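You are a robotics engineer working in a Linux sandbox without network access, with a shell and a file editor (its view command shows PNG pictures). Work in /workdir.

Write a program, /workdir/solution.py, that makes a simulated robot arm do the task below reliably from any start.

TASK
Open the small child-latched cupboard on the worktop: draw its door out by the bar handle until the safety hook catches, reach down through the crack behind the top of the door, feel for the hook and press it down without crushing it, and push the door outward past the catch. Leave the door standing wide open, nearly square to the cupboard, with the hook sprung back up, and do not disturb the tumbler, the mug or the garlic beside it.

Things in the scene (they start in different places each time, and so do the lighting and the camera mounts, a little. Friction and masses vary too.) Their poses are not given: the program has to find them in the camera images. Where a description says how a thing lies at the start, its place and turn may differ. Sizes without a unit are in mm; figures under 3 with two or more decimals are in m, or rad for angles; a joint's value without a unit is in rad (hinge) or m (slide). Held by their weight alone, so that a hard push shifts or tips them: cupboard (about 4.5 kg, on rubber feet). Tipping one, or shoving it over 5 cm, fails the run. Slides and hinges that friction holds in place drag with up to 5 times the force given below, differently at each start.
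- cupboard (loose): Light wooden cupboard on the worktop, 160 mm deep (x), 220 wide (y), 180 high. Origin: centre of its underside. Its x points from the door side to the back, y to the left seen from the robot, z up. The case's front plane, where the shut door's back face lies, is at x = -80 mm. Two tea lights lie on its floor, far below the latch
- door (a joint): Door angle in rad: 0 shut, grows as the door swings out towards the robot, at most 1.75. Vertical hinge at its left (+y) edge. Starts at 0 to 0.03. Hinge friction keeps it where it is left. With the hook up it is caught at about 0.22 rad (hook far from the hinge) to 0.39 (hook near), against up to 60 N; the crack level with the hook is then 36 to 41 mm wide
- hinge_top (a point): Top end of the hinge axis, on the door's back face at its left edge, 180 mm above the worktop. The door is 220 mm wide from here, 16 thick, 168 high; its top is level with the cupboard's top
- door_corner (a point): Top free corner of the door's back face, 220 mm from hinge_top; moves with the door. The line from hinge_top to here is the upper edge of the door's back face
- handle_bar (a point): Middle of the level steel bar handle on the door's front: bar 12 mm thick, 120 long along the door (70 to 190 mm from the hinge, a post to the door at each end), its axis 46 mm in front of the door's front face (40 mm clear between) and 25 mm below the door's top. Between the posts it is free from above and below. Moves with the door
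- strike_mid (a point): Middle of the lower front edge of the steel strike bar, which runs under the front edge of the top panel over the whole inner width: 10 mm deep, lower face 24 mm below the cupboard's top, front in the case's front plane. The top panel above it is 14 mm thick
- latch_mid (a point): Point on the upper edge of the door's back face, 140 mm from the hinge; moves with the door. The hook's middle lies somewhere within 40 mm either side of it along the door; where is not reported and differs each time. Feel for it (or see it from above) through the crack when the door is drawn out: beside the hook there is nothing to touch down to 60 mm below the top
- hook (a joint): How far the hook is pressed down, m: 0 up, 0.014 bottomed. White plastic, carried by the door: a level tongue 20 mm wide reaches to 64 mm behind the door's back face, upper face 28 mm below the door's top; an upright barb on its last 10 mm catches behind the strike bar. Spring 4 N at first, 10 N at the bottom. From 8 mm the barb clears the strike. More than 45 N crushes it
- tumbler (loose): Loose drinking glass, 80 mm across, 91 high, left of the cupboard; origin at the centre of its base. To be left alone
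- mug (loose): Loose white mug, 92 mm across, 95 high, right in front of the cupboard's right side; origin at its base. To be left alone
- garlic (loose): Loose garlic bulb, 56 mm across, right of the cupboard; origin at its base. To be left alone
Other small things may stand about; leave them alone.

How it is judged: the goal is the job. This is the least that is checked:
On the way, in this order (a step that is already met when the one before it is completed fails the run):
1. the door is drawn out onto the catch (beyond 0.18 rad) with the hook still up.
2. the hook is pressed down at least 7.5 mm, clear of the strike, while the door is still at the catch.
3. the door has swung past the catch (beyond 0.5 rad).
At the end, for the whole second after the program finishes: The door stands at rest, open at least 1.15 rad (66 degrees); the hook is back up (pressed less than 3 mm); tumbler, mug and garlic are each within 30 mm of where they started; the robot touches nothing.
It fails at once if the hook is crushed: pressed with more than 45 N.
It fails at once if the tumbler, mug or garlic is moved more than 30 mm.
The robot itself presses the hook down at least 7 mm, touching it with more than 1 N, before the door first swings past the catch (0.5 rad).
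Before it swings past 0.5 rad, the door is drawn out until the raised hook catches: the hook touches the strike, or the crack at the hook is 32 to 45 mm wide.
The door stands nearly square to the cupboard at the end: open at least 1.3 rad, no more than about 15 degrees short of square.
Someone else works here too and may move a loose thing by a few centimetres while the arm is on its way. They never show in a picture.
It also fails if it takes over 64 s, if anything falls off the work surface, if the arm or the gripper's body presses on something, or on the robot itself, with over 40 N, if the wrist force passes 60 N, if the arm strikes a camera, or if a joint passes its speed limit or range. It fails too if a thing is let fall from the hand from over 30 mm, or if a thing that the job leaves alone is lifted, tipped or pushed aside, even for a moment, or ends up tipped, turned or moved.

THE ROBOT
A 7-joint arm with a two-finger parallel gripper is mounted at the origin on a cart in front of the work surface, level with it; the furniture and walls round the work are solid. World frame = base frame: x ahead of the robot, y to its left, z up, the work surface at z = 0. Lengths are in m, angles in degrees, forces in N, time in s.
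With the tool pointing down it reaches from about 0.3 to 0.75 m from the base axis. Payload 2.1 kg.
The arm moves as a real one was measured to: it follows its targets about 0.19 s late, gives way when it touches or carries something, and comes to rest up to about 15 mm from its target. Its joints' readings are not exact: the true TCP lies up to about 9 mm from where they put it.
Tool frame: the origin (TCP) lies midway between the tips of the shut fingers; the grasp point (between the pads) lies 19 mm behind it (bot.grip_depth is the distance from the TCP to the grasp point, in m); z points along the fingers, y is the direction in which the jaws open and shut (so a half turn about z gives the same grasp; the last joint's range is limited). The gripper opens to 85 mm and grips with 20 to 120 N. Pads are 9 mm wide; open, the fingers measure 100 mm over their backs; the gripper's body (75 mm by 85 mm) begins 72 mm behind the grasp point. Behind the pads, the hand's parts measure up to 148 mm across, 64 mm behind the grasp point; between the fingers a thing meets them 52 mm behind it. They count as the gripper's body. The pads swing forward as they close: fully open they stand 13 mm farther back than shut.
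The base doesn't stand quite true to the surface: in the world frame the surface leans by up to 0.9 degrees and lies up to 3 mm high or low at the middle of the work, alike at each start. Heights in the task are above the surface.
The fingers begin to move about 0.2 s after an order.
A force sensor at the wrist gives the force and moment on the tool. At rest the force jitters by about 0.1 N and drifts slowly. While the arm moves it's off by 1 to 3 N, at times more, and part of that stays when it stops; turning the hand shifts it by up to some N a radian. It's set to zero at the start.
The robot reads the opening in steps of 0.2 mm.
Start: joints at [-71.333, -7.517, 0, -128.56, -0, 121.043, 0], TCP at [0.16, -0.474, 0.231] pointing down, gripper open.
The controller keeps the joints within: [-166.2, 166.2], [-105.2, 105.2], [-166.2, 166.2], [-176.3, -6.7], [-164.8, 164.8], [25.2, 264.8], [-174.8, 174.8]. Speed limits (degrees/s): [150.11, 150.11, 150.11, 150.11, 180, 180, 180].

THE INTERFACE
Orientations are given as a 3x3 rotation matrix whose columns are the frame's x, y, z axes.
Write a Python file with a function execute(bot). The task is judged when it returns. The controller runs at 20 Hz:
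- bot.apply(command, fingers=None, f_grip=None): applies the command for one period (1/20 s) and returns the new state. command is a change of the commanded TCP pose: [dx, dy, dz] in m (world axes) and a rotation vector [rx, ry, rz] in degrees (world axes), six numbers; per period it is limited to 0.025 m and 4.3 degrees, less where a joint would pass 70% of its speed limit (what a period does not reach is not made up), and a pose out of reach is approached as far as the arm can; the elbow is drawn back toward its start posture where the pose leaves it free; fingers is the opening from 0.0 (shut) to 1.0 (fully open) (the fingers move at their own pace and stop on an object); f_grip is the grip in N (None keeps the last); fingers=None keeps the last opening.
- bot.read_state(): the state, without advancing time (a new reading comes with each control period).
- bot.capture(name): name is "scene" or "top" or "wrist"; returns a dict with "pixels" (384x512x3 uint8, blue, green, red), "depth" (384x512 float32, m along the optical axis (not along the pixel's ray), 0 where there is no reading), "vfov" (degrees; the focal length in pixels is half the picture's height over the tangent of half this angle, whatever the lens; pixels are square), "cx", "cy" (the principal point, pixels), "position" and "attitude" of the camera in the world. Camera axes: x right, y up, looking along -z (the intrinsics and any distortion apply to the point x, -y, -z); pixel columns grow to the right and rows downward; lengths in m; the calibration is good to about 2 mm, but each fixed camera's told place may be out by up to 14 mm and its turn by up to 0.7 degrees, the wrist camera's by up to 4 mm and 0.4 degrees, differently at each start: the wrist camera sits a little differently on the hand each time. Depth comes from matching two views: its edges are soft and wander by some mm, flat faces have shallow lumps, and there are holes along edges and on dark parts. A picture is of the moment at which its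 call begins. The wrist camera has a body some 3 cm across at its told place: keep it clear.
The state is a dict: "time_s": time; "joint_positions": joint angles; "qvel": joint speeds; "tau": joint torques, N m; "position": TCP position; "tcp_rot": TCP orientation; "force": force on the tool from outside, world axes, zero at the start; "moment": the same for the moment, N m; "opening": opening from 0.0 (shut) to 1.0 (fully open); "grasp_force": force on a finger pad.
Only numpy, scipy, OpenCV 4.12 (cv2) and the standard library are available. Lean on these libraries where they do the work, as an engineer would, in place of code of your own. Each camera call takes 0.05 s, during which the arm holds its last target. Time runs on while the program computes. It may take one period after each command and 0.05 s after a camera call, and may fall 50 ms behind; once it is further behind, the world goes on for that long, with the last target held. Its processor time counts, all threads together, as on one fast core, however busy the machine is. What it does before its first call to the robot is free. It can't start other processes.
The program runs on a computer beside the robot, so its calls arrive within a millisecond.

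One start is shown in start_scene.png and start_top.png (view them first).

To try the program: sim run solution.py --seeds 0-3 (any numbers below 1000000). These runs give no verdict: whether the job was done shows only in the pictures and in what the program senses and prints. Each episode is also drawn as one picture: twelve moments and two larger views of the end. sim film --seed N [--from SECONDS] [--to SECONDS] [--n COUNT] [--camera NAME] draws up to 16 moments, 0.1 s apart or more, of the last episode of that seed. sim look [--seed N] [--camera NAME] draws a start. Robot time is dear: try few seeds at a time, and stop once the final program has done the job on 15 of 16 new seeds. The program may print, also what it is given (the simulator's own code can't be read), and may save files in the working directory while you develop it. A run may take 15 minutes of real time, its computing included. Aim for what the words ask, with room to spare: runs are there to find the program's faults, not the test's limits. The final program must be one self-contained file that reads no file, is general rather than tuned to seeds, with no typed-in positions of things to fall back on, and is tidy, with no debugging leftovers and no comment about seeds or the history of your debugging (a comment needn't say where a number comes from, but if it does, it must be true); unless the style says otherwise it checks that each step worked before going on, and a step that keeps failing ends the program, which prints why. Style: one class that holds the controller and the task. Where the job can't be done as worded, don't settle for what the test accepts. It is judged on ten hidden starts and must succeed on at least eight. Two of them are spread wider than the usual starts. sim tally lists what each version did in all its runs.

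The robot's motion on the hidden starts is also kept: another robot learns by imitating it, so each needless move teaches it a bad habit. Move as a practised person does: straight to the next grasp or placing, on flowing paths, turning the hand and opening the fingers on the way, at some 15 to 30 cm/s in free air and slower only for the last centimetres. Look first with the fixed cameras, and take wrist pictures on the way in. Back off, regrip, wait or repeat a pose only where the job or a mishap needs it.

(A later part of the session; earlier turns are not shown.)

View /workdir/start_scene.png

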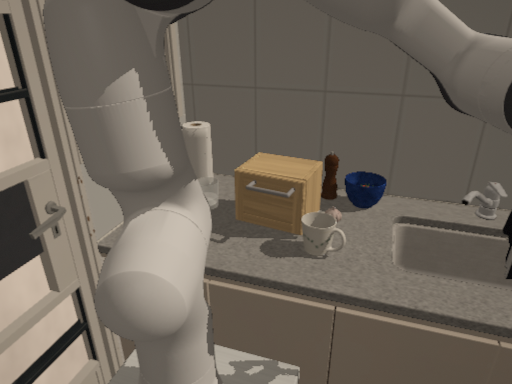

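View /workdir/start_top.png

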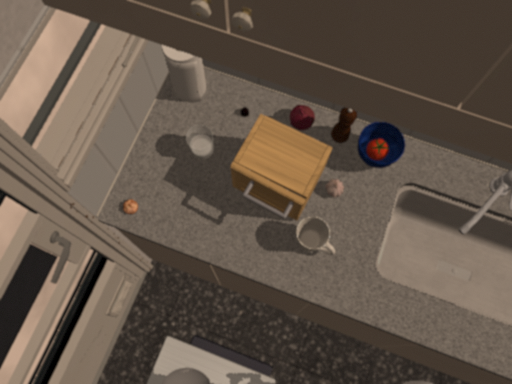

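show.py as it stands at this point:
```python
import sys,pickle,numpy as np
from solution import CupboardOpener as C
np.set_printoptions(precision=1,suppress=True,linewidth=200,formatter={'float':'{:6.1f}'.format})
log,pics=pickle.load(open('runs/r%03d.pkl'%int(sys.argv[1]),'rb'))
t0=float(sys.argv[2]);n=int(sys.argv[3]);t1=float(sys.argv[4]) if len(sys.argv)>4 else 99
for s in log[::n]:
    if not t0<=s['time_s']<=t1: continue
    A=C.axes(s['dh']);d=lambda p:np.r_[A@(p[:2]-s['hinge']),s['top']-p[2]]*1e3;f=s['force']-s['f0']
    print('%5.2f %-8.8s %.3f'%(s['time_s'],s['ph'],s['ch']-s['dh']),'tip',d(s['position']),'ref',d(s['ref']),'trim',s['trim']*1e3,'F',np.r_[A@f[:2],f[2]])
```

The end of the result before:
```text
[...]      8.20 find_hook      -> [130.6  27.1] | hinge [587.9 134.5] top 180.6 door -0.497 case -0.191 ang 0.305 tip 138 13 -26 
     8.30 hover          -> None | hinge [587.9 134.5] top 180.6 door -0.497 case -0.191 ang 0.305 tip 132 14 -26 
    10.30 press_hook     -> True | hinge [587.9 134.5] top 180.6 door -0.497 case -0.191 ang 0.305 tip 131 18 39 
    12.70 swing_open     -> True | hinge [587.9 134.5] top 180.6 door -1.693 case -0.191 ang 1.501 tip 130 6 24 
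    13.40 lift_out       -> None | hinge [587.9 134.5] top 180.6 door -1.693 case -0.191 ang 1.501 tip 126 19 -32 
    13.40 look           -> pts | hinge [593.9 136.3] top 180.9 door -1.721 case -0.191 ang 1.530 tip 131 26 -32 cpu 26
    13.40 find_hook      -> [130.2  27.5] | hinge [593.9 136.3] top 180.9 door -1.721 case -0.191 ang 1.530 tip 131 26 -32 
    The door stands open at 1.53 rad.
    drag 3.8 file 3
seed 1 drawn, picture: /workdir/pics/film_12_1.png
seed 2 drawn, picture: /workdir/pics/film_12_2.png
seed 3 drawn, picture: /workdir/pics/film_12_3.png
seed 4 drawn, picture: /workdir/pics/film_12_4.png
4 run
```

```bash
cd /workdir; python3 show.py 2 4.2 2 13.7; python3 show.py 4 4.6 2 6.2;python3 show.py 4 9.8 2 13; python3 show.py 3 5.5 2 7
```

View /workdir/pics/film_12_1.png

```text
 4.25 dip      0.000 tip [ 134.3  -34.7   33.3] ref [ 135.0  -38.0   42.3] trim [   3.6   -1.7   -1.2] F [   0.7    0.1   -0.3]
 4.35 draw_to_ 0.000 tip [ 134.6  -35.7   40.5] ref [ 135.0  -39.5   43.7] trim [   2.6   -1.7   -0.3] F [  -0.3    0.1    0.4]
 4.45 draw_to_ 0.000 tip [ 135.0  -36.9   44.5] ref [ 134.7  -44.7   43.1] trim [   2.6   -1.7    0.9] F [  -0.1   -0.5    0.4]
 4.55 draw_to_ 0.000 tip [ 134.9  -38.1   46.4] ref [ 133.8  -49.6   42.7] trim [   2.6   -1.7    2.2] F [  -0.4    0.5    0.5]
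 4.65 draw_to_ 0.000 tip [ 134.5  -40.0   47.3] ref [ 132.4  -54.5   42.4] trim [   2.6   -1.7    3.6] F [   0.1    0.6    0.4]
 4.75 draw_to_ 0.000 tip [ 134.0  -43.1   46.7] ref [ 130.7  -59.2   42.3] trim [   2.6   -1.7    5.0] F [  -0.7    0.3    0.4]
 4.85 draw_to_ 0.000 tip [ 133.1  -47.1   45.1] ref [ 128.8  -63.8   42.2] trim [   2.6   -1.7    6.1] F [  -0.7    0.4    0.3]
 4.95 draw_to_ 0.000 tip [ 132.1  -49.5   43.3] ref [ 126.6  -68.3   42.1] trim [   2.6   -1.7    6.7] F [   0.6    2.8   -2.4]
 5.05 draw_to_ 0.003 tip [ 131.3  -51.1   42.7] ref [ 125.0  -71.4   42.1] trim [   2.6   -1.7    7.0] F [   0.1    2.9   -2.4]
 5.15 draw_to_ 0.022 tip [ 130.9  -51.5   42.7] ref [ 124.9  -71.5   42.0] trim [   2.6   -1.7    7.1] F [  -0.0    3.4   -1.7]
 5.25 draw_to_ 0.044 tip [ 130.7  -51.4   42.5] ref [ 125.2  -71.1   42.0] trim [   2.6   -1.7    7.3] F [  -0.7    3.1   -3.0]
 5.35 draw_to_ 0.066 tip [ 130.7  -51.2   41.8] ref [ 125.4  -70.8   42.0] trim [   2.6   -1.7    7.4] F [  -0.0    3.3   -2.2]
 5.45 draw_to_ 0.086 tip [ 130.6  -51.3   41.7] ref [ 125.4  -70.8   42.0] trim [   2.6   -1.7    7.3] F [  -0.6    3.5   -2.6]
 5.55 draw_to_ 0.105 tip [ 130.4  -51.2   41.8] ref [ 125.4  -70.8   42.0] trim [   2.6   -1.7    7.2] F [  -0.5    3.7   -1.8]
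 5.65 draw_to_ 0.123 tip [ 130.2  -51.2   41.8] ref [ 125.3  -70.9   42.0] trim [   2.6   -1.7    7.1] F [  -0.7    3.6   -2.6]
 5.75 draw_to_ 0.141 tip [ 130.0  -51.2   41.9] ref [ 125.2  -71.1   42.0] trim [   2.6   -1.7    7.0] F [  -1.4    3.3   -2.3]
 5.85 draw_to_ 0.159 tip [ 129.6  -51.2   41.8] ref [ 125.1  -71.3   42.0] trim [   2.6   -1.7    7.0] F [  -0.8    3.4   -2.1]
 5.95 draw_to_ 0.178 tip [ 129.4  -51.3   41.8] ref [ 125.0  -71.4   42.0] trim [   2.6   -1.7    6.9] F [  -0.7    3.0   -2.6]
 6.05 draw_to_ 0.197 tip [ 129.2  -51.1   41.8] ref [ 125.0  -71.4   42.0] trim [   2.6   -1.7    6.9] F [  -0.7    3.7   -1.5]
 6.15 draw_to_ 0.215 tip [ 128.8  -51.2   41.8] ref [ 124.9  -71.6   42.0] trim [   2.6   -1.7    6.8] F [  -1.0    3.5   -2.2]
 6.25 draw_to_ 0.234 tip [ 128.6  -51.2   41.7] ref [ 124.9  -71.7   42.0] trim [   2.6   -1.7    6.7] F [  -1.3    3.3   -1.7]
 6.35 draw_to_ 0.253 tip [ 128.3  -51.2   41.8] ref [ 124.9  -71.7   42.0] trim [   2.6   -1.7    6.6] F [  -0.7    3.3   -2.5]
 6.45 draw_to_ 0.272 tip [ 128.3  -50.8   41.8] ref [ 124.8  -71.8   42.0] trim [   2.6   -1.7    6.6] F [  -0.0    5.6   -3.6]
 6.55 draw_to_ 0.279 tip [ 128.6  -49.8   42.0] ref [ 123.9  -73.3   42.0] trim [   2.6   -1.7    6.5] F [  -0.3    5.8   -2.4]
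 6.65 draw_to_ 0.278 tip [ 128.3  -50.1   41.9] ref [ 122.4  -75.9   42.0] trim [   2.6   -1.7    6.5] F [   0.7    7.1   -3.1]
 6.75 lift_out 0.280 tip [ 128.2  -50.1   42.0] ref [ 128.3  -49.6   40.2] trim [   0.0    0.0    0.0] F [   1.0    8.1   -3.3]
 6.85 lift_out 0.280 tip [ 129.2  -49.0   41.8] ref [ 128.3  -47.5   31.7] trim [   0.0   -0.0    0.0] F [  -2.3    2.1   -1.5]
 6.95 lift_out 0.280 tip [ 130.9  -46.9   40.5] ref [ 128.3  -45.3   16.9] trim [  -0.0    0.3    0.3] F [  -0.1   -1.3    0.0]
 7.05 lift_out 0.280 tip [ 131.9  -44.9   35.9] ref [ 128.3  -44.1    1.5] trim [  -0.1    0.8    1.2] F [  -0.4    0.0   -1.0]
 7.15 lift_out 0.280 tip [ 131.4  -42.2   25.1] ref [ 128.3  -43.5  -10.0] trim [  -0.2    1.5    2.9] F [  -1.5   -1.2   -0.1]
 7.25 lift_out 0.280 tip [ 130.2  -40.0    9.9] ref [ 128.3  -43.3  -16.1] trim [  -0.7    2.5    5.2] F [  -0.0    0.1    0.1]
 7.35 lift_out 0.280 tip [ 128.9  -39.2   -5.1] ref [ 128.3  -43.1  -19.1] trim [  -1.8    3.5    7.0] F [   0.7   -1.1    1.4]
 7.45 hover    0.280 tip [ 127.9  -39.9  -16.1] ref [ 129.3  -38.6  -24.3] trim [  -3.0    4.2    7.1] F [  -0.7   -0.0    2.0]
 7.55 hover    0.280 tip [ 127.8  -40.7  -22.9] ref [ 131.6  -28.1  -32.6] trim [  -3.6    4.3    6.4] F [  -0.0   -1.0    0.7]
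 7.65 hover    0.280 tip [ 129.7  -38.1  -28.4] ref [ 135.0  -12.6  -38.7] trim [  -3.5    4.1    5.8] F [   0.1   -0.9    0.2]
 7.75 hover    0.280 tip [ 134.2  -30.6  -36.2] ref [ 138.0    0.7  -40.5] trim [  -2.9    3.8    5.4] F [   1.6   -0.9    1.7]
 7.85 hover    0.280 tip [ 139.0  -19.0  -43.8] ref [ 139.8    9.0  -38.9] trim [  -1.4    3.6    4.4] F [   0.0   -1.8    1.0]
 7.95 hover    0.280 tip [ 142.6   -6.8  -47.0] ref [ 140.7   13.1  -35.0] trim [   0.7    3.9    2.2] F [  -0.0    1.0    2.2]
 8.10 hover    0.304 tip [ 143.7    6.4  -41.1] ref [ 137.3   15.6  -29.9] trim [   2.3    4.7   -0.3] F [   1.0   -0.2    1.2]
 8.20 hover    0.304 tip [ 142.4    9.7  -34.0] ref [ 135.3   16.3  -25.8] trim [   3.5    5.5   -1.5] F [  -0.4    0.0   -0.1]
 8.30 hover    0.304 tip [ 140.3   11.2  -26.9] ref [ 134.3   16.7  -23.0] trim [   4.9    6.2   -1.6] F [   0.4   -0.6    1.0]
 8.45 hover    0.300 tip [ 135.8   12.0  -19.7] ref [ 133.6   16.7  -20.8] trim [   6.2    6.5   -0.5] F [   0.2    0.7   -0.3]
 8.55 press_ho 0.300 tip [ 133.9   13.0  -17.9] ref [ 133.6   16.8  -17.2] trim [   7.4    6.3    1.2] F [  -0.1   -0.5    0.0]
 8.65 press_ho 0.300 tip [ 132.8   14.3  -17.5] ref [ 133.6   16.9  -11.2] trim [   8.1    5.8    2.5] F [   0.2   -0.5    0.3]
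 8.75 press_ho 0.300 tip [ 132.4   15.1  -16.2] ref [ 133.6   17.0   -5.2] trim [   8.5    5.3    2.9] F [   0.2    0.0    0.6]
 8.85 press_ho 0.300 tip [ 131.9   16.0  -13.0] ref [ 133.6   17.0    0.8] trim [   8.7    4.8    2.6] F [   0.7    0.1    0.6]
 8.95 press_ho 0.300 tip [ 131.3   17.2   -8.2] ref [ 133.6   17.0    6.8] trim [   8.6    4.2    1.9] F [   0.4   -0.6    0.0]
 9.05 press_ho 0.300 tip [ 130.9   18.8   -2.1] ref [ 133.6   17.0   12.8] trim [   8.1    3.7    1.0] F [   0.1    0.4   -0.1]
 9.15 press_ho 0.300 tip [ 130.7   20.3    4.6] ref [ 133.6   17.0   18.8] trim [   7.2    3.3    0.2] F [   0.1   -0.1    0.9]
 9.25 press_ho 0.300 tip [ 130.9   21.2   11.8] ref [ 133.6   17.0   23.3] trim [   6.0    3.0   -0.3] F [  -0.2    0.4    0.6]
 9.35 press_ho 0.300 tip [ 131.4   21.1   18.8] ref [ 133.6   17.0   26.3] trim [   4.5    2.9   -0.5] F [   1.0   -0.2    0.1]
 9.45 press_ho 0.300 tip [ 132.1   20.3   24.3] ref [ 133.6   17.0   29.3] trim [   3.1    2.8   -0.2] F [   0.1   -0.6   -0.1]
 9.55 press_ho 0.300 tip [ 132.6   19.6   27.6] ref [ 133.6   17.0   32.3] trim [   2.1    2.8    0.5] F [   0.2   -1.1    4.1]
 9.65 press_ho 0.300 tip [ 132.6   19.7   27.9] ref [ 133.6   17.0   35.5] trim [   1.2    2.9    0.8] F [   0.8   -1.3    4.6]
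 9.75 press_ho 0.300 tip [ 132.6   19.6   28.4] ref [ 133.6   17.0   39.0] trim [   0.3    3.0    0.8] F [   0.8   -1.2    5.4]
 9.85 press_ho 0.300 tip [ 132.6   19.6   29.8] ref [ 133.6   17.0   42.5] trim [  -0.5    3.1    0.8] F [   0.8   -1.1    5.8]
 9.95 press_ho 0.300 tip [ 132.7   19.5   31.7] ref [ 133.6   17.0   46.0] trim [  -1.4    3.1    0.8] F [   0.7   -1.0    5.9]
10.05 press_ho 0.300 tip [ 132.7   19.4   33.7] ref [ 133.6   17.0   49.5] trim [  -2.1    3.2    0.8] F [   0.1   -0.4    7.3]
10.15 press_ho 0.300 tip [ 132.8   19.3   35.5] ref [ 133.6   17.0   53.0] trim [  -2.9    3.3    0.8] F [   0.5   -0.4    8.0]
10.25 press_ho 0.300 tip [ 132.8   19.2   37.3] ref [ 133.6   17.0   56.5] trim [  -3.6    3.3    0.8] F [   0.4   -0.2    8.6]
10.35 press_ho 0.300 tip [ 132.8   19.2   39.0] ref [ 133.6   17.0   60.0] trim [  -4.4    3.4    0.8] F [   0.6   -0.1    9.2]
10.45 press_ho 0.300 tip [ 132.9   19.1   40.7] ref [ 133.6   17.0   63.5] trim [  -5.1    3.5    0.8] F [   0.2   -0.1   10.3]
10.55 press_ho 0.300 tip [ 132.8   19.3   41.8] ref [ 133.6   17.0   67.0] trim [  -5.7    3.6    0.8] F [   1.1   -1.8   14.4]
10.65 swing_op 0.300 tip [ 132.8   19.3   41.9] ref [ 134.0   12.7   67.6] trim [  -6.1    3.6    0.8] F [   1.2   -1.8   16.2]
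10.75 swing_op 0.300 tip [ 132.8   19.0   41.8] ref [ 134.4    6.7   66.0] trim [  -6.1    3.6    0.8] F [   1.1   -0.2   15.3]
10.85 swing_op 0.300 tip [ 132.8   18.7   41.8] ref [ 134.5    0.7   64.7] trim [  -6.1    3.6    0.8] F [   1.1    1.8   14.1]
10.95 swing_op 0.300 tip [ 132.8   18.1   41.8] ref [ 134.3   -5.3   63.9] trim [  -6.1    3.6    0.8] F [   0.8    3.7   13.8]
11.05 swing_op 0.300 tip [ 133.0   15.4   41.7] ref [ 134.0  -11.3   63.2] trim [  -6.1    3.6    0.8] F [   2.1    3.2   13.6]
11.15 swing_op 0.300 tip [ 133.4   10.7   41.7] ref [ 133.3  -17.2   62.6] trim [  -6.1    3.6    0.8] F [   2.3    4.0   12.2]
11.25 swing_op 0.300 tip [ 133.6    4.8   41.6] ref [ 132.4  -23.2   62.4] trim [  -6.1    3.6    0.8] F [   2.4    4.0   13.0]
11.35 swing_op 0.333 tip [ 133.6    2.8   41.6] ref [ 132.1  -24.8   62.0] trim [  -6.1    3.6    0.8] F [   2.1    3.5   12.3]
11.45 swing_op 0.381 tip [ 133.4    2.7   41.6] ref [ 132.2  -24.3   61.9] trim [  -6.1    3.6    0.8] F [   3.9    4.2   11.8]
11.55 swing_op 0.430 tip [ 133.3    2.7   41.6] ref [ 132.3  -23.7   62.1] trim [  -6.1    3.6    0.8] F [   4.4    4.1   13.2]
11.65 swing_op 0.479 tip [ 133.3    2.8   41.6] ref [ 132.4  -23.1   61.8] trim [  -6.1    3.6    0.8] F [   4.8    4.2   12.7]
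11.75 swing_op 0.528 tip [ 133.2    2.7   41.6] ref [ 131.9  -27.2   59.1] trim [  -6.1    3.6    0.8] F [   4.5    4.7   12.7]
11.85 swing_op 0.578 tip [ 133.0    1.9   41.5] ref [ 130.1  -36.3   53.5] trim [  -6.1    3.6    0.8] F [   4.9    4.5   12.1]
11.95 swing_op 0.646 tip [ 132.6    0.0   41.2] ref [ 128.0  -43.9   47.5] trim [  -6.1    3.6    0.8] F [   5.3    6.2   10.8]
12.05 swing_op 0.743 tip [ 132.0   -1.6   39.7] ref [ 126.7  -47.6   41.5] trim [  -6.1    3.6    0.8] F [   5.8    6.4    8.8]
12.15 swing_op 0.863 tip [ 131.4   -2.9   36.8] ref [ 126.5  -48.3   35.5] trim [  -6.1    3.6    0.8] F [   6.3    5.6    7.1]
12.25 swing_op 1.002 tip [ 131.0   -3.8   32.7] ref [ 127.8  -44.5   29.6] trim [  -6.1    3.6    0.8] F [   5.4    4.9    6.4]
12.35 swing_op 1.152 tip [ 130.8   -3.6   28.3] ref [ 130.4  -35.5   25.4] trim [  -6.1    3.6    0.8] F [   2.7    6.3    3.7]
12.45 swing_op 1.297 tip [ 131.9   -2.3   26.0] ref [ 132.9  -23.2   22.8] trim [  -6.1    3.6    0.8] F [   1.1    5.5    1.4]
12.55 swing_op 1.408 tip [ 133.5    1.4   25.9] ref [ 134.1  -12.0   21.0] trim [  -6.1    3.6    0.8] F [  -0.2    5.9    1.5]
12.65 swing_op 1.466 tip [ 134.5    4.1   25.8] ref [ 134.3   -7.2   19.9] trim [  -6.1    3.6    0.8] F [  -0.2    7.1    0.0]
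12.75 swing_op 1.489 tip [ 135.0    5.4   25.7] ref [ 134.2   -7.1   19.2] trim [  -6.1    3.6    0.8] F [   1.0    8.6   -0.7]
12.85 swing_op 1.497 tip [ 135.5    5.5   25.5] ref [ 134.1   -9.0   18.8] trim [  -6.1    3.6    0.8] F [   0.5    7.9   -1.7]
12.95 lift_out 1.500 tip [ 136.1    4.7   25.2] ref [ 135.5    7.8   20.6] trim [   0.0   -0.1   -0.0] F [   1.6    6.3   -0.4]
13.05 lift_out 1.500 tip [ 135.8    6.6   25.3] ref [ 135.5   11.6    9.0] trim [   0.1   -0.4    0.1] F [   3.9    4.2    0.6]
13.15 lift_out 1.500 tip [ 135.2   10.4   23.9] ref [ 135.5   14.4   -7.0] trim [   0.2   -0.4    0.7] F [   3.9    4.0   -0.1]
13.25 lift_out 1.500 tip [ 133.8   14.1   16.6] ref [ 135.5   15.7  -22.2] trim [   0.1   -0.2    2.0] F [   2.7    3.8   -0.4]
13.35 lift_out 1.500 tip [ 132.2   16.4    2.5] ref [ 135.5   16.4  -33.5] trim [  -0.2    0.3    4.1] F [   2.6    5.0   -0.7]
13.45 lift_out 1.500 tip [ 131.3   17.3  -14.9] ref [ 135.5   16.7  -39.4] trim [  -1.1    1.0    6.4] F [   3.9    6.2    0.8]
13.55 lift_out 1.500 tip [ 131.5   17.5  -30.7] ref [ 135.5   16.8  -42.2] trim [  -2.2    1.8    7.6] F [   3.8    4.5    2.0]
 4.65 draw_to_ 0.004 tip [ 134.0  -51.8   44.2] ref [ 126.8  -67.8   42.1] trim [   1.8   -1.8    6.0] F [   0.6    1.1   -1.0]
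 4.75 draw_to_ 0.032 tip [ 133.9  -52.1   42.9] ref [ 127.0  -67.8   42.1] trim [   1.8   -1.8    6.4] F [   0.2    1.2   -1.0]
 4.85 draw_to_ 0.063 tip [ 134.1  -52.2   41.8] ref [ 127.8  -66.2   42.1] trim [   1.8   -1.8    6.5] F [  -0.5    1.3   -1.7]
 4.95 draw_to_ 0.094 tip [ 134.5  -51.7   40.8] ref [ 128.5  -64.8   42.0] trim [   1.8   -1.8    6.4] F [  -0.2    0.6   -1.2]
 5.05 draw_to_ 0.119 tip [ 134.7  -51.5   40.3] ref [ 128.9  -64.1   42.0] trim [   1.8   -1.8    5.9] F [  -0.3    0.4   -1.0]
 5.15 draw_to_ 0.140 tip [ 134.7  -51.3   40.1] ref [ 129.0  -63.9   42.0] trim [   1.8   -1.8    5.3] F [   0.2    0.6   -1.0]
 5.25 draw_to_ 0.158 tip [ 134.4  -51.2   40.3] ref [ 129.0  -64.0   42.0] trim [   1.8   -1.8    4.8] F [  -0.5    1.2   -0.1]
 5.35 draw_to_ 0.176 tip [ 134.2  -51.1   40.4] ref [ 128.8  -64.3   42.0] trim [   1.8   -1.8    4.2] F [  -0.4    1.0   -0.2]
 5.45 draw_to_ 0.192 tip [ 134.0  -51.1   40.5] ref [ 128.6  -64.7   42.0] trim [   1.8   -1.8    3.8] F [  -0.1    1.1    0.1]
 5.55 draw_to_ 0.209 tip [ 133.7  -51.2   40.5] ref [ 128.5  -65.0   42.0] trim [   1.8   -1.8    3.3] F [  -0.3    0.7    0.4]
 5.65 draw_to_ 0.224 tip [ 133.7  -50.1   40.3] ref [ 128.2  -65.6   42.0] trim [   1.8   -1.8    2.8] F [   0.6    3.0   -0.7]
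 5.75 draw_to_ 0.226 tip [ 133.8  -50.1   40.4] ref [ 127.0  -67.9   42.0] trim [   1.8   -1.8    2.3] F [   1.1    4.1   -0.4]
 5.85 draw_to_ 0.227 tip [ 133.6  -50.1   40.4] ref [ 125.7  -70.2   42.0] trim [   1.8   -1.8    1.8] F [   1.9    4.7   -0.2]
 5.95 lift_out 0.228 tip [ 133.6  -50.0   40.3] ref [ 133.7  -48.7   35.3] trim [   0.0   -0.0   -0.0] F [   1.3    3.7   -1.1]
 6.05 lift_out 0.228 tip [ 134.9  -48.5   39.2] ref [ 133.7  -46.2   23.4] trim [  -0.0    0.0    0.1] F [  -0.0   -0.5    0.2]
 6.15 lift_out 0.228 tip [ 136.5  -47.4   36.8] ref [ 133.7  -44.6    7.4] trim [  -0.1    0.3    0.5] F [  -0.1   -0.8   -1.1]
 9.85 press_ho 0.254 tip [ 158.2   19.3   41.3] ref [ 157.8   17.0   67.9] trim [  -5.9    2.6    0.9] F [  -0.0   -1.2   16.4]
 9.95 swing_op 0.254 tip [ 158.1   19.9   41.3] ref [ 158.4   12.8   68.3] trim [  -6.2    2.7    0.9] F [   0.1   -1.1   15.0]
10.05 swing_op 0.254 tip [ 158.1   20.4   41.4] ref [ 159.0    6.8   67.1] trim [  -6.2    2.7    0.9] F [  -0.2   -0.6   16.6]
10.15 swing_op 0.254 tip [ 158.1   19.8   41.3] ref [ 159.2    0.9   65.4] trim [  -6.2    2.7    0.9] F [  -0.4    0.6   15.4]
10.25 swing_op 0.254 tip [ 158.4   17.2   41.3] ref [ 159.2   -5.1   64.1] trim [  -6.2    2.7    0.9] F [   0.3    1.0   14.8]
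10.35 swing_op 0.254 tip [ 158.8   12.5   41.2] ref [ 159.0  -11.1   63.1] trim [  -6.2    2.7    0.9] F [  -0.3    0.9   13.7]
10.45 swing_op 0.254 tip [ 159.1    6.8   41.1] ref [ 158.5  -17.1   62.4] trim [  -6.2    2.7    0.9] F [  -0.3    0.8   13.4]
10.55 swing_op 0.268 tip [ 159.2    2.9   41.1] ref [ 158.1  -20.8   61.8] trim [  -6.2    2.7    0.9] F [  -0.5    1.1   12.7]
10.65 swing_op 0.308 tip [ 159.2    2.8   41.0] ref [ 158.1  -20.5   61.4] trim [  -6.2    2.7    0.9] F [  -0.2    1.5   12.1]
10.75 swing_op 0.348 tip [ 159.1    2.8   41.0] ref [ 158.2  -20.2   61.2] trim [  -6.2    2.7    0.9] F [  -0.3    1.2   12.5]
10.85 swing_op 0.387 tip [ 159.0    2.9   41.0] ref [ 158.2  -19.9   60.9] trim [  -6.2    2.7    0.9] F [   1.1    0.8   13.1]
10.95 swing_op 0.426 tip [ 159.0    2.9   40.9] ref [ 158.3  -19.6   60.4] trim [  -6.2    2.7    0.9] F [   1.1    1.2   13.1]
11.05 swing_op 0.465 tip [ 158.9    2.8   40.9] ref [ 157.9  -24.1   57.5] trim [  -6.2    2.7    0.9] F [   0.6    0.8   13.4]
11.15 swing_op 0.506 tip [ 158.8    2.0   40.8] ref [ 156.5  -33.6   51.9] trim [  -6.2    2.7    0.9] F [   0.6    1.1   11.0]
11.25 swing_op 0.562 tip [ 158.6    0.2   40.5] ref [ 154.8  -41.5   45.9] trim [  -6.2    2.7    0.9] F [   1.9    1.1    9.4]
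11.35 swing_op 0.640 tip [ 158.2   -1.1   38.9] ref [ 153.6  -45.8   39.9] trim [  -6.2    2.7    0.9] F [   3.6    0.9    8.0]
11.45 swing_op 0.733 tip [ 157.7   -1.9   35.7] ref [ 153.0  -47.9   33.9] trim [  -6.2    2.7    0.9] F [   2.9    1.9    8.7]
11.55 swing_op 0.837 tip [ 157.3   -2.9   31.9] ref [ 153.0  -48.2   28.4] trim [  -6.2    2.7    0.9] F [   2.7    2.2    6.9]
11.65 swing_op 0.954 tip [ 156.8   -3.8   28.0] ref [ 153.5  -46.5   24.6] trim [  -6.2    2.7    0.9] F [   2.9    2.0    4.1]
11.75 swing_op 1.080 tip [ 156.2   -4.5   25.1] ref [ 154.9  -41.5   22.2] trim [  -6.2    2.7    0.9] F [  -0.3    0.5    1.3]
11.85 swing_op 1.217 tip [ 156.4   -3.2   24.7] ref [ 157.2  -30.6   20.7] trim [  -6.2    2.7    0.9] F [   0.7    2.6    1.3]
11.95 swing_op 1.330 tip [ 156.8   -1.5   24.4] ref [ 158.7  -19.6   19.7] trim [  -6.2    2.7    0.9] F [  -0.3    1.1    2.0]
12.05 swing_op 1.417 tip [ 157.7    1.1   23.9] ref [ 159.4   -9.6   19.1] trim [  -6.2    2.7    0.9] F [   0.1    1.2    0.1]
12.15 swing_op 1.472 tip [ 158.5    3.4   23.2] ref [ 159.6   -3.8   18.7] trim [  -6.2    2.7    0.9] F [  -0.4    0.9   -0.6]
12.25 swing_op 1.500 tip [ 159.1    4.8   22.8] ref [ 159.5   -2.3   18.5] trim [  -6.2    2.7    0.9] F [  -0.4    2.3   -0.6]
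12.35 lift_out 1.508 tip [ 159.3    4.4   22.7] ref [ 159.0    7.8   17.9] trim [   0.1   -0.1   -0.0] F [   0.6    1.2    0.1]
12.45 lift_out 1.508 tip [ 159.3    5.6   22.7] ref [ 159.0   11.6    6.3] trim [   0.2   -0.5    0.1] F [   0.4    1.1    0.2]
12.55 lift_out 1.508 tip [ 159.1    9.2   21.0] ref [ 159.0   14.4   -9.7] trim [   0.3   -0.7    0.7] F [   0.5    2.0   -1.1]
12.65 lift_out 1.508 tip [ 158.6   13.6   13.5] ref [ 159.0   15.7  -24.5] trim [   0.3   -0.6    2.1] F [   0.5    1.9   -0.2]
12.75 lift_out 1.508 tip [ 157.2   17.0   -0.5] ref [ 159.0   16.4  -34.9] trim [   0.1   -0.2    4.2] F [  -0.8    1.7    0.6]
12.85 lift_out 1.508 tip [ 155.8   19.1  -17.2] ref [ 159.0   16.7  -40.0] trim [  -0.7    0.6    6.5] F [  -0.2   -0.1    1.3]
12.95 lift_out 1.508 tip [ 155.4   19.4  -31.7] ref [ 159.0   16.8  -42.6] trim [  -1.9    1.6    7.7] F [   0.3    2.5    1.3]
 5.55 draw_to_ 0.138 tip [ 129.3  -51.4   38.9] ref [ 125.7  -70.3   42.0] trim [   2.1   -1.3    8.2] F [  -1.1    4.6   -2.8]
 5.65 draw_to_ 0.159 tip [ 128.8  -51.3   39.2] ref [ 125.8  -70.1   42.0] trim [   2.1   -1.3    7.3] F [  -1.4    4.5   -1.8]
 5.75 draw_to_ 0.179 tip [ 128.5  -51.1   39.4] ref [ 125.8  -70.1   42.0] trim [   2.1   -1.3    6.4] F [  -1.2    4.6   -0.8]
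 5.85 draw_to_ 0.196 tip [ 128.1  -51.1   39.5] ref [ 125.6  -70.4   42.0] trim [   2.1   -1.3    5.6] F [  -0.6    4.0   -1.0]
 5.95 draw_to_ 0.213 tip [ 127.9  -51.1   39.6] ref [ 125.4  -70.7   42.0] trim [   2.1   -1.3    4.9] F [  -0.7    4.3   -0.8]
 6.05 draw_to_ 0.230 tip [ 127.6  -51.1   39.8] ref [ 125.3  -71.0   42.0] trim [   2.1   -1.3    4.1] F [  -1.2    4.6   -0.5]
 6.15 draw_to_ 0.247 tip [ 127.4  -50.5   39.9] ref [ 125.1  -71.3   42.0] trim [   2.1   -1.3    3.5] F [   0.3    6.7   -1.2]
 6.25 draw_to_ 0.251 tip [ 127.7  -50.0   40.0] ref [ 124.0  -73.2   42.0] trim [   2.1   -1.3    2.8] F [   0.4    6.8   -0.4]
 6.35 draw_to_ 0.252 tip [ 127.4  -50.2   40.0] ref [ 122.6  -75.5   42.0] trim [   2.1   -1.3    2.2] F [   1.6    7.7   -0.3]
 6.45 lift_out 0.254 tip [ 127.4  -50.0   40.0] ref [ 127.5  -48.7   35.0] trim [   0.0   -0.0    0.0] F [   1.2    6.8   -0.6]
 6.55 lift_out 0.254 tip [ 128.9  -47.5   39.0] ref [ 127.5  -46.2   23.0] trim [  -0.0    0.1    0.1] F [  -0.5    1.1    0.8]
 6.65 lift_out 0.254 tip [ 130.3  -46.0   36.6] ref [ 127.5  -44.6    7.0] trim [  -0.2    0.4    0.6] F [   0.1    0.1    0.2]
 6.75 lift_out 0.254 tip [ 130.3  -43.9   29.3] ref [ 127.5  -43.8   -6.3] trim [  -0.2    1.0    1.8] F [  -0.0   -0.7   -0.1]
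 6.85 lift_out 0.254 tip [ 129.4  -41.2   16.2] ref [ 127.5  -43.4  -14.3] trim [  -0.5    1.7    3.9] F [  -0.7    0.0    0.2]
 6.95 lift_out 0.254 tip [ 128.3  -39.3    1.2] ref [ 127.5  -43.2  -18.2] trim [  -1.3    2.7    6.3] F [  -1.6    0.9    2.3]
```

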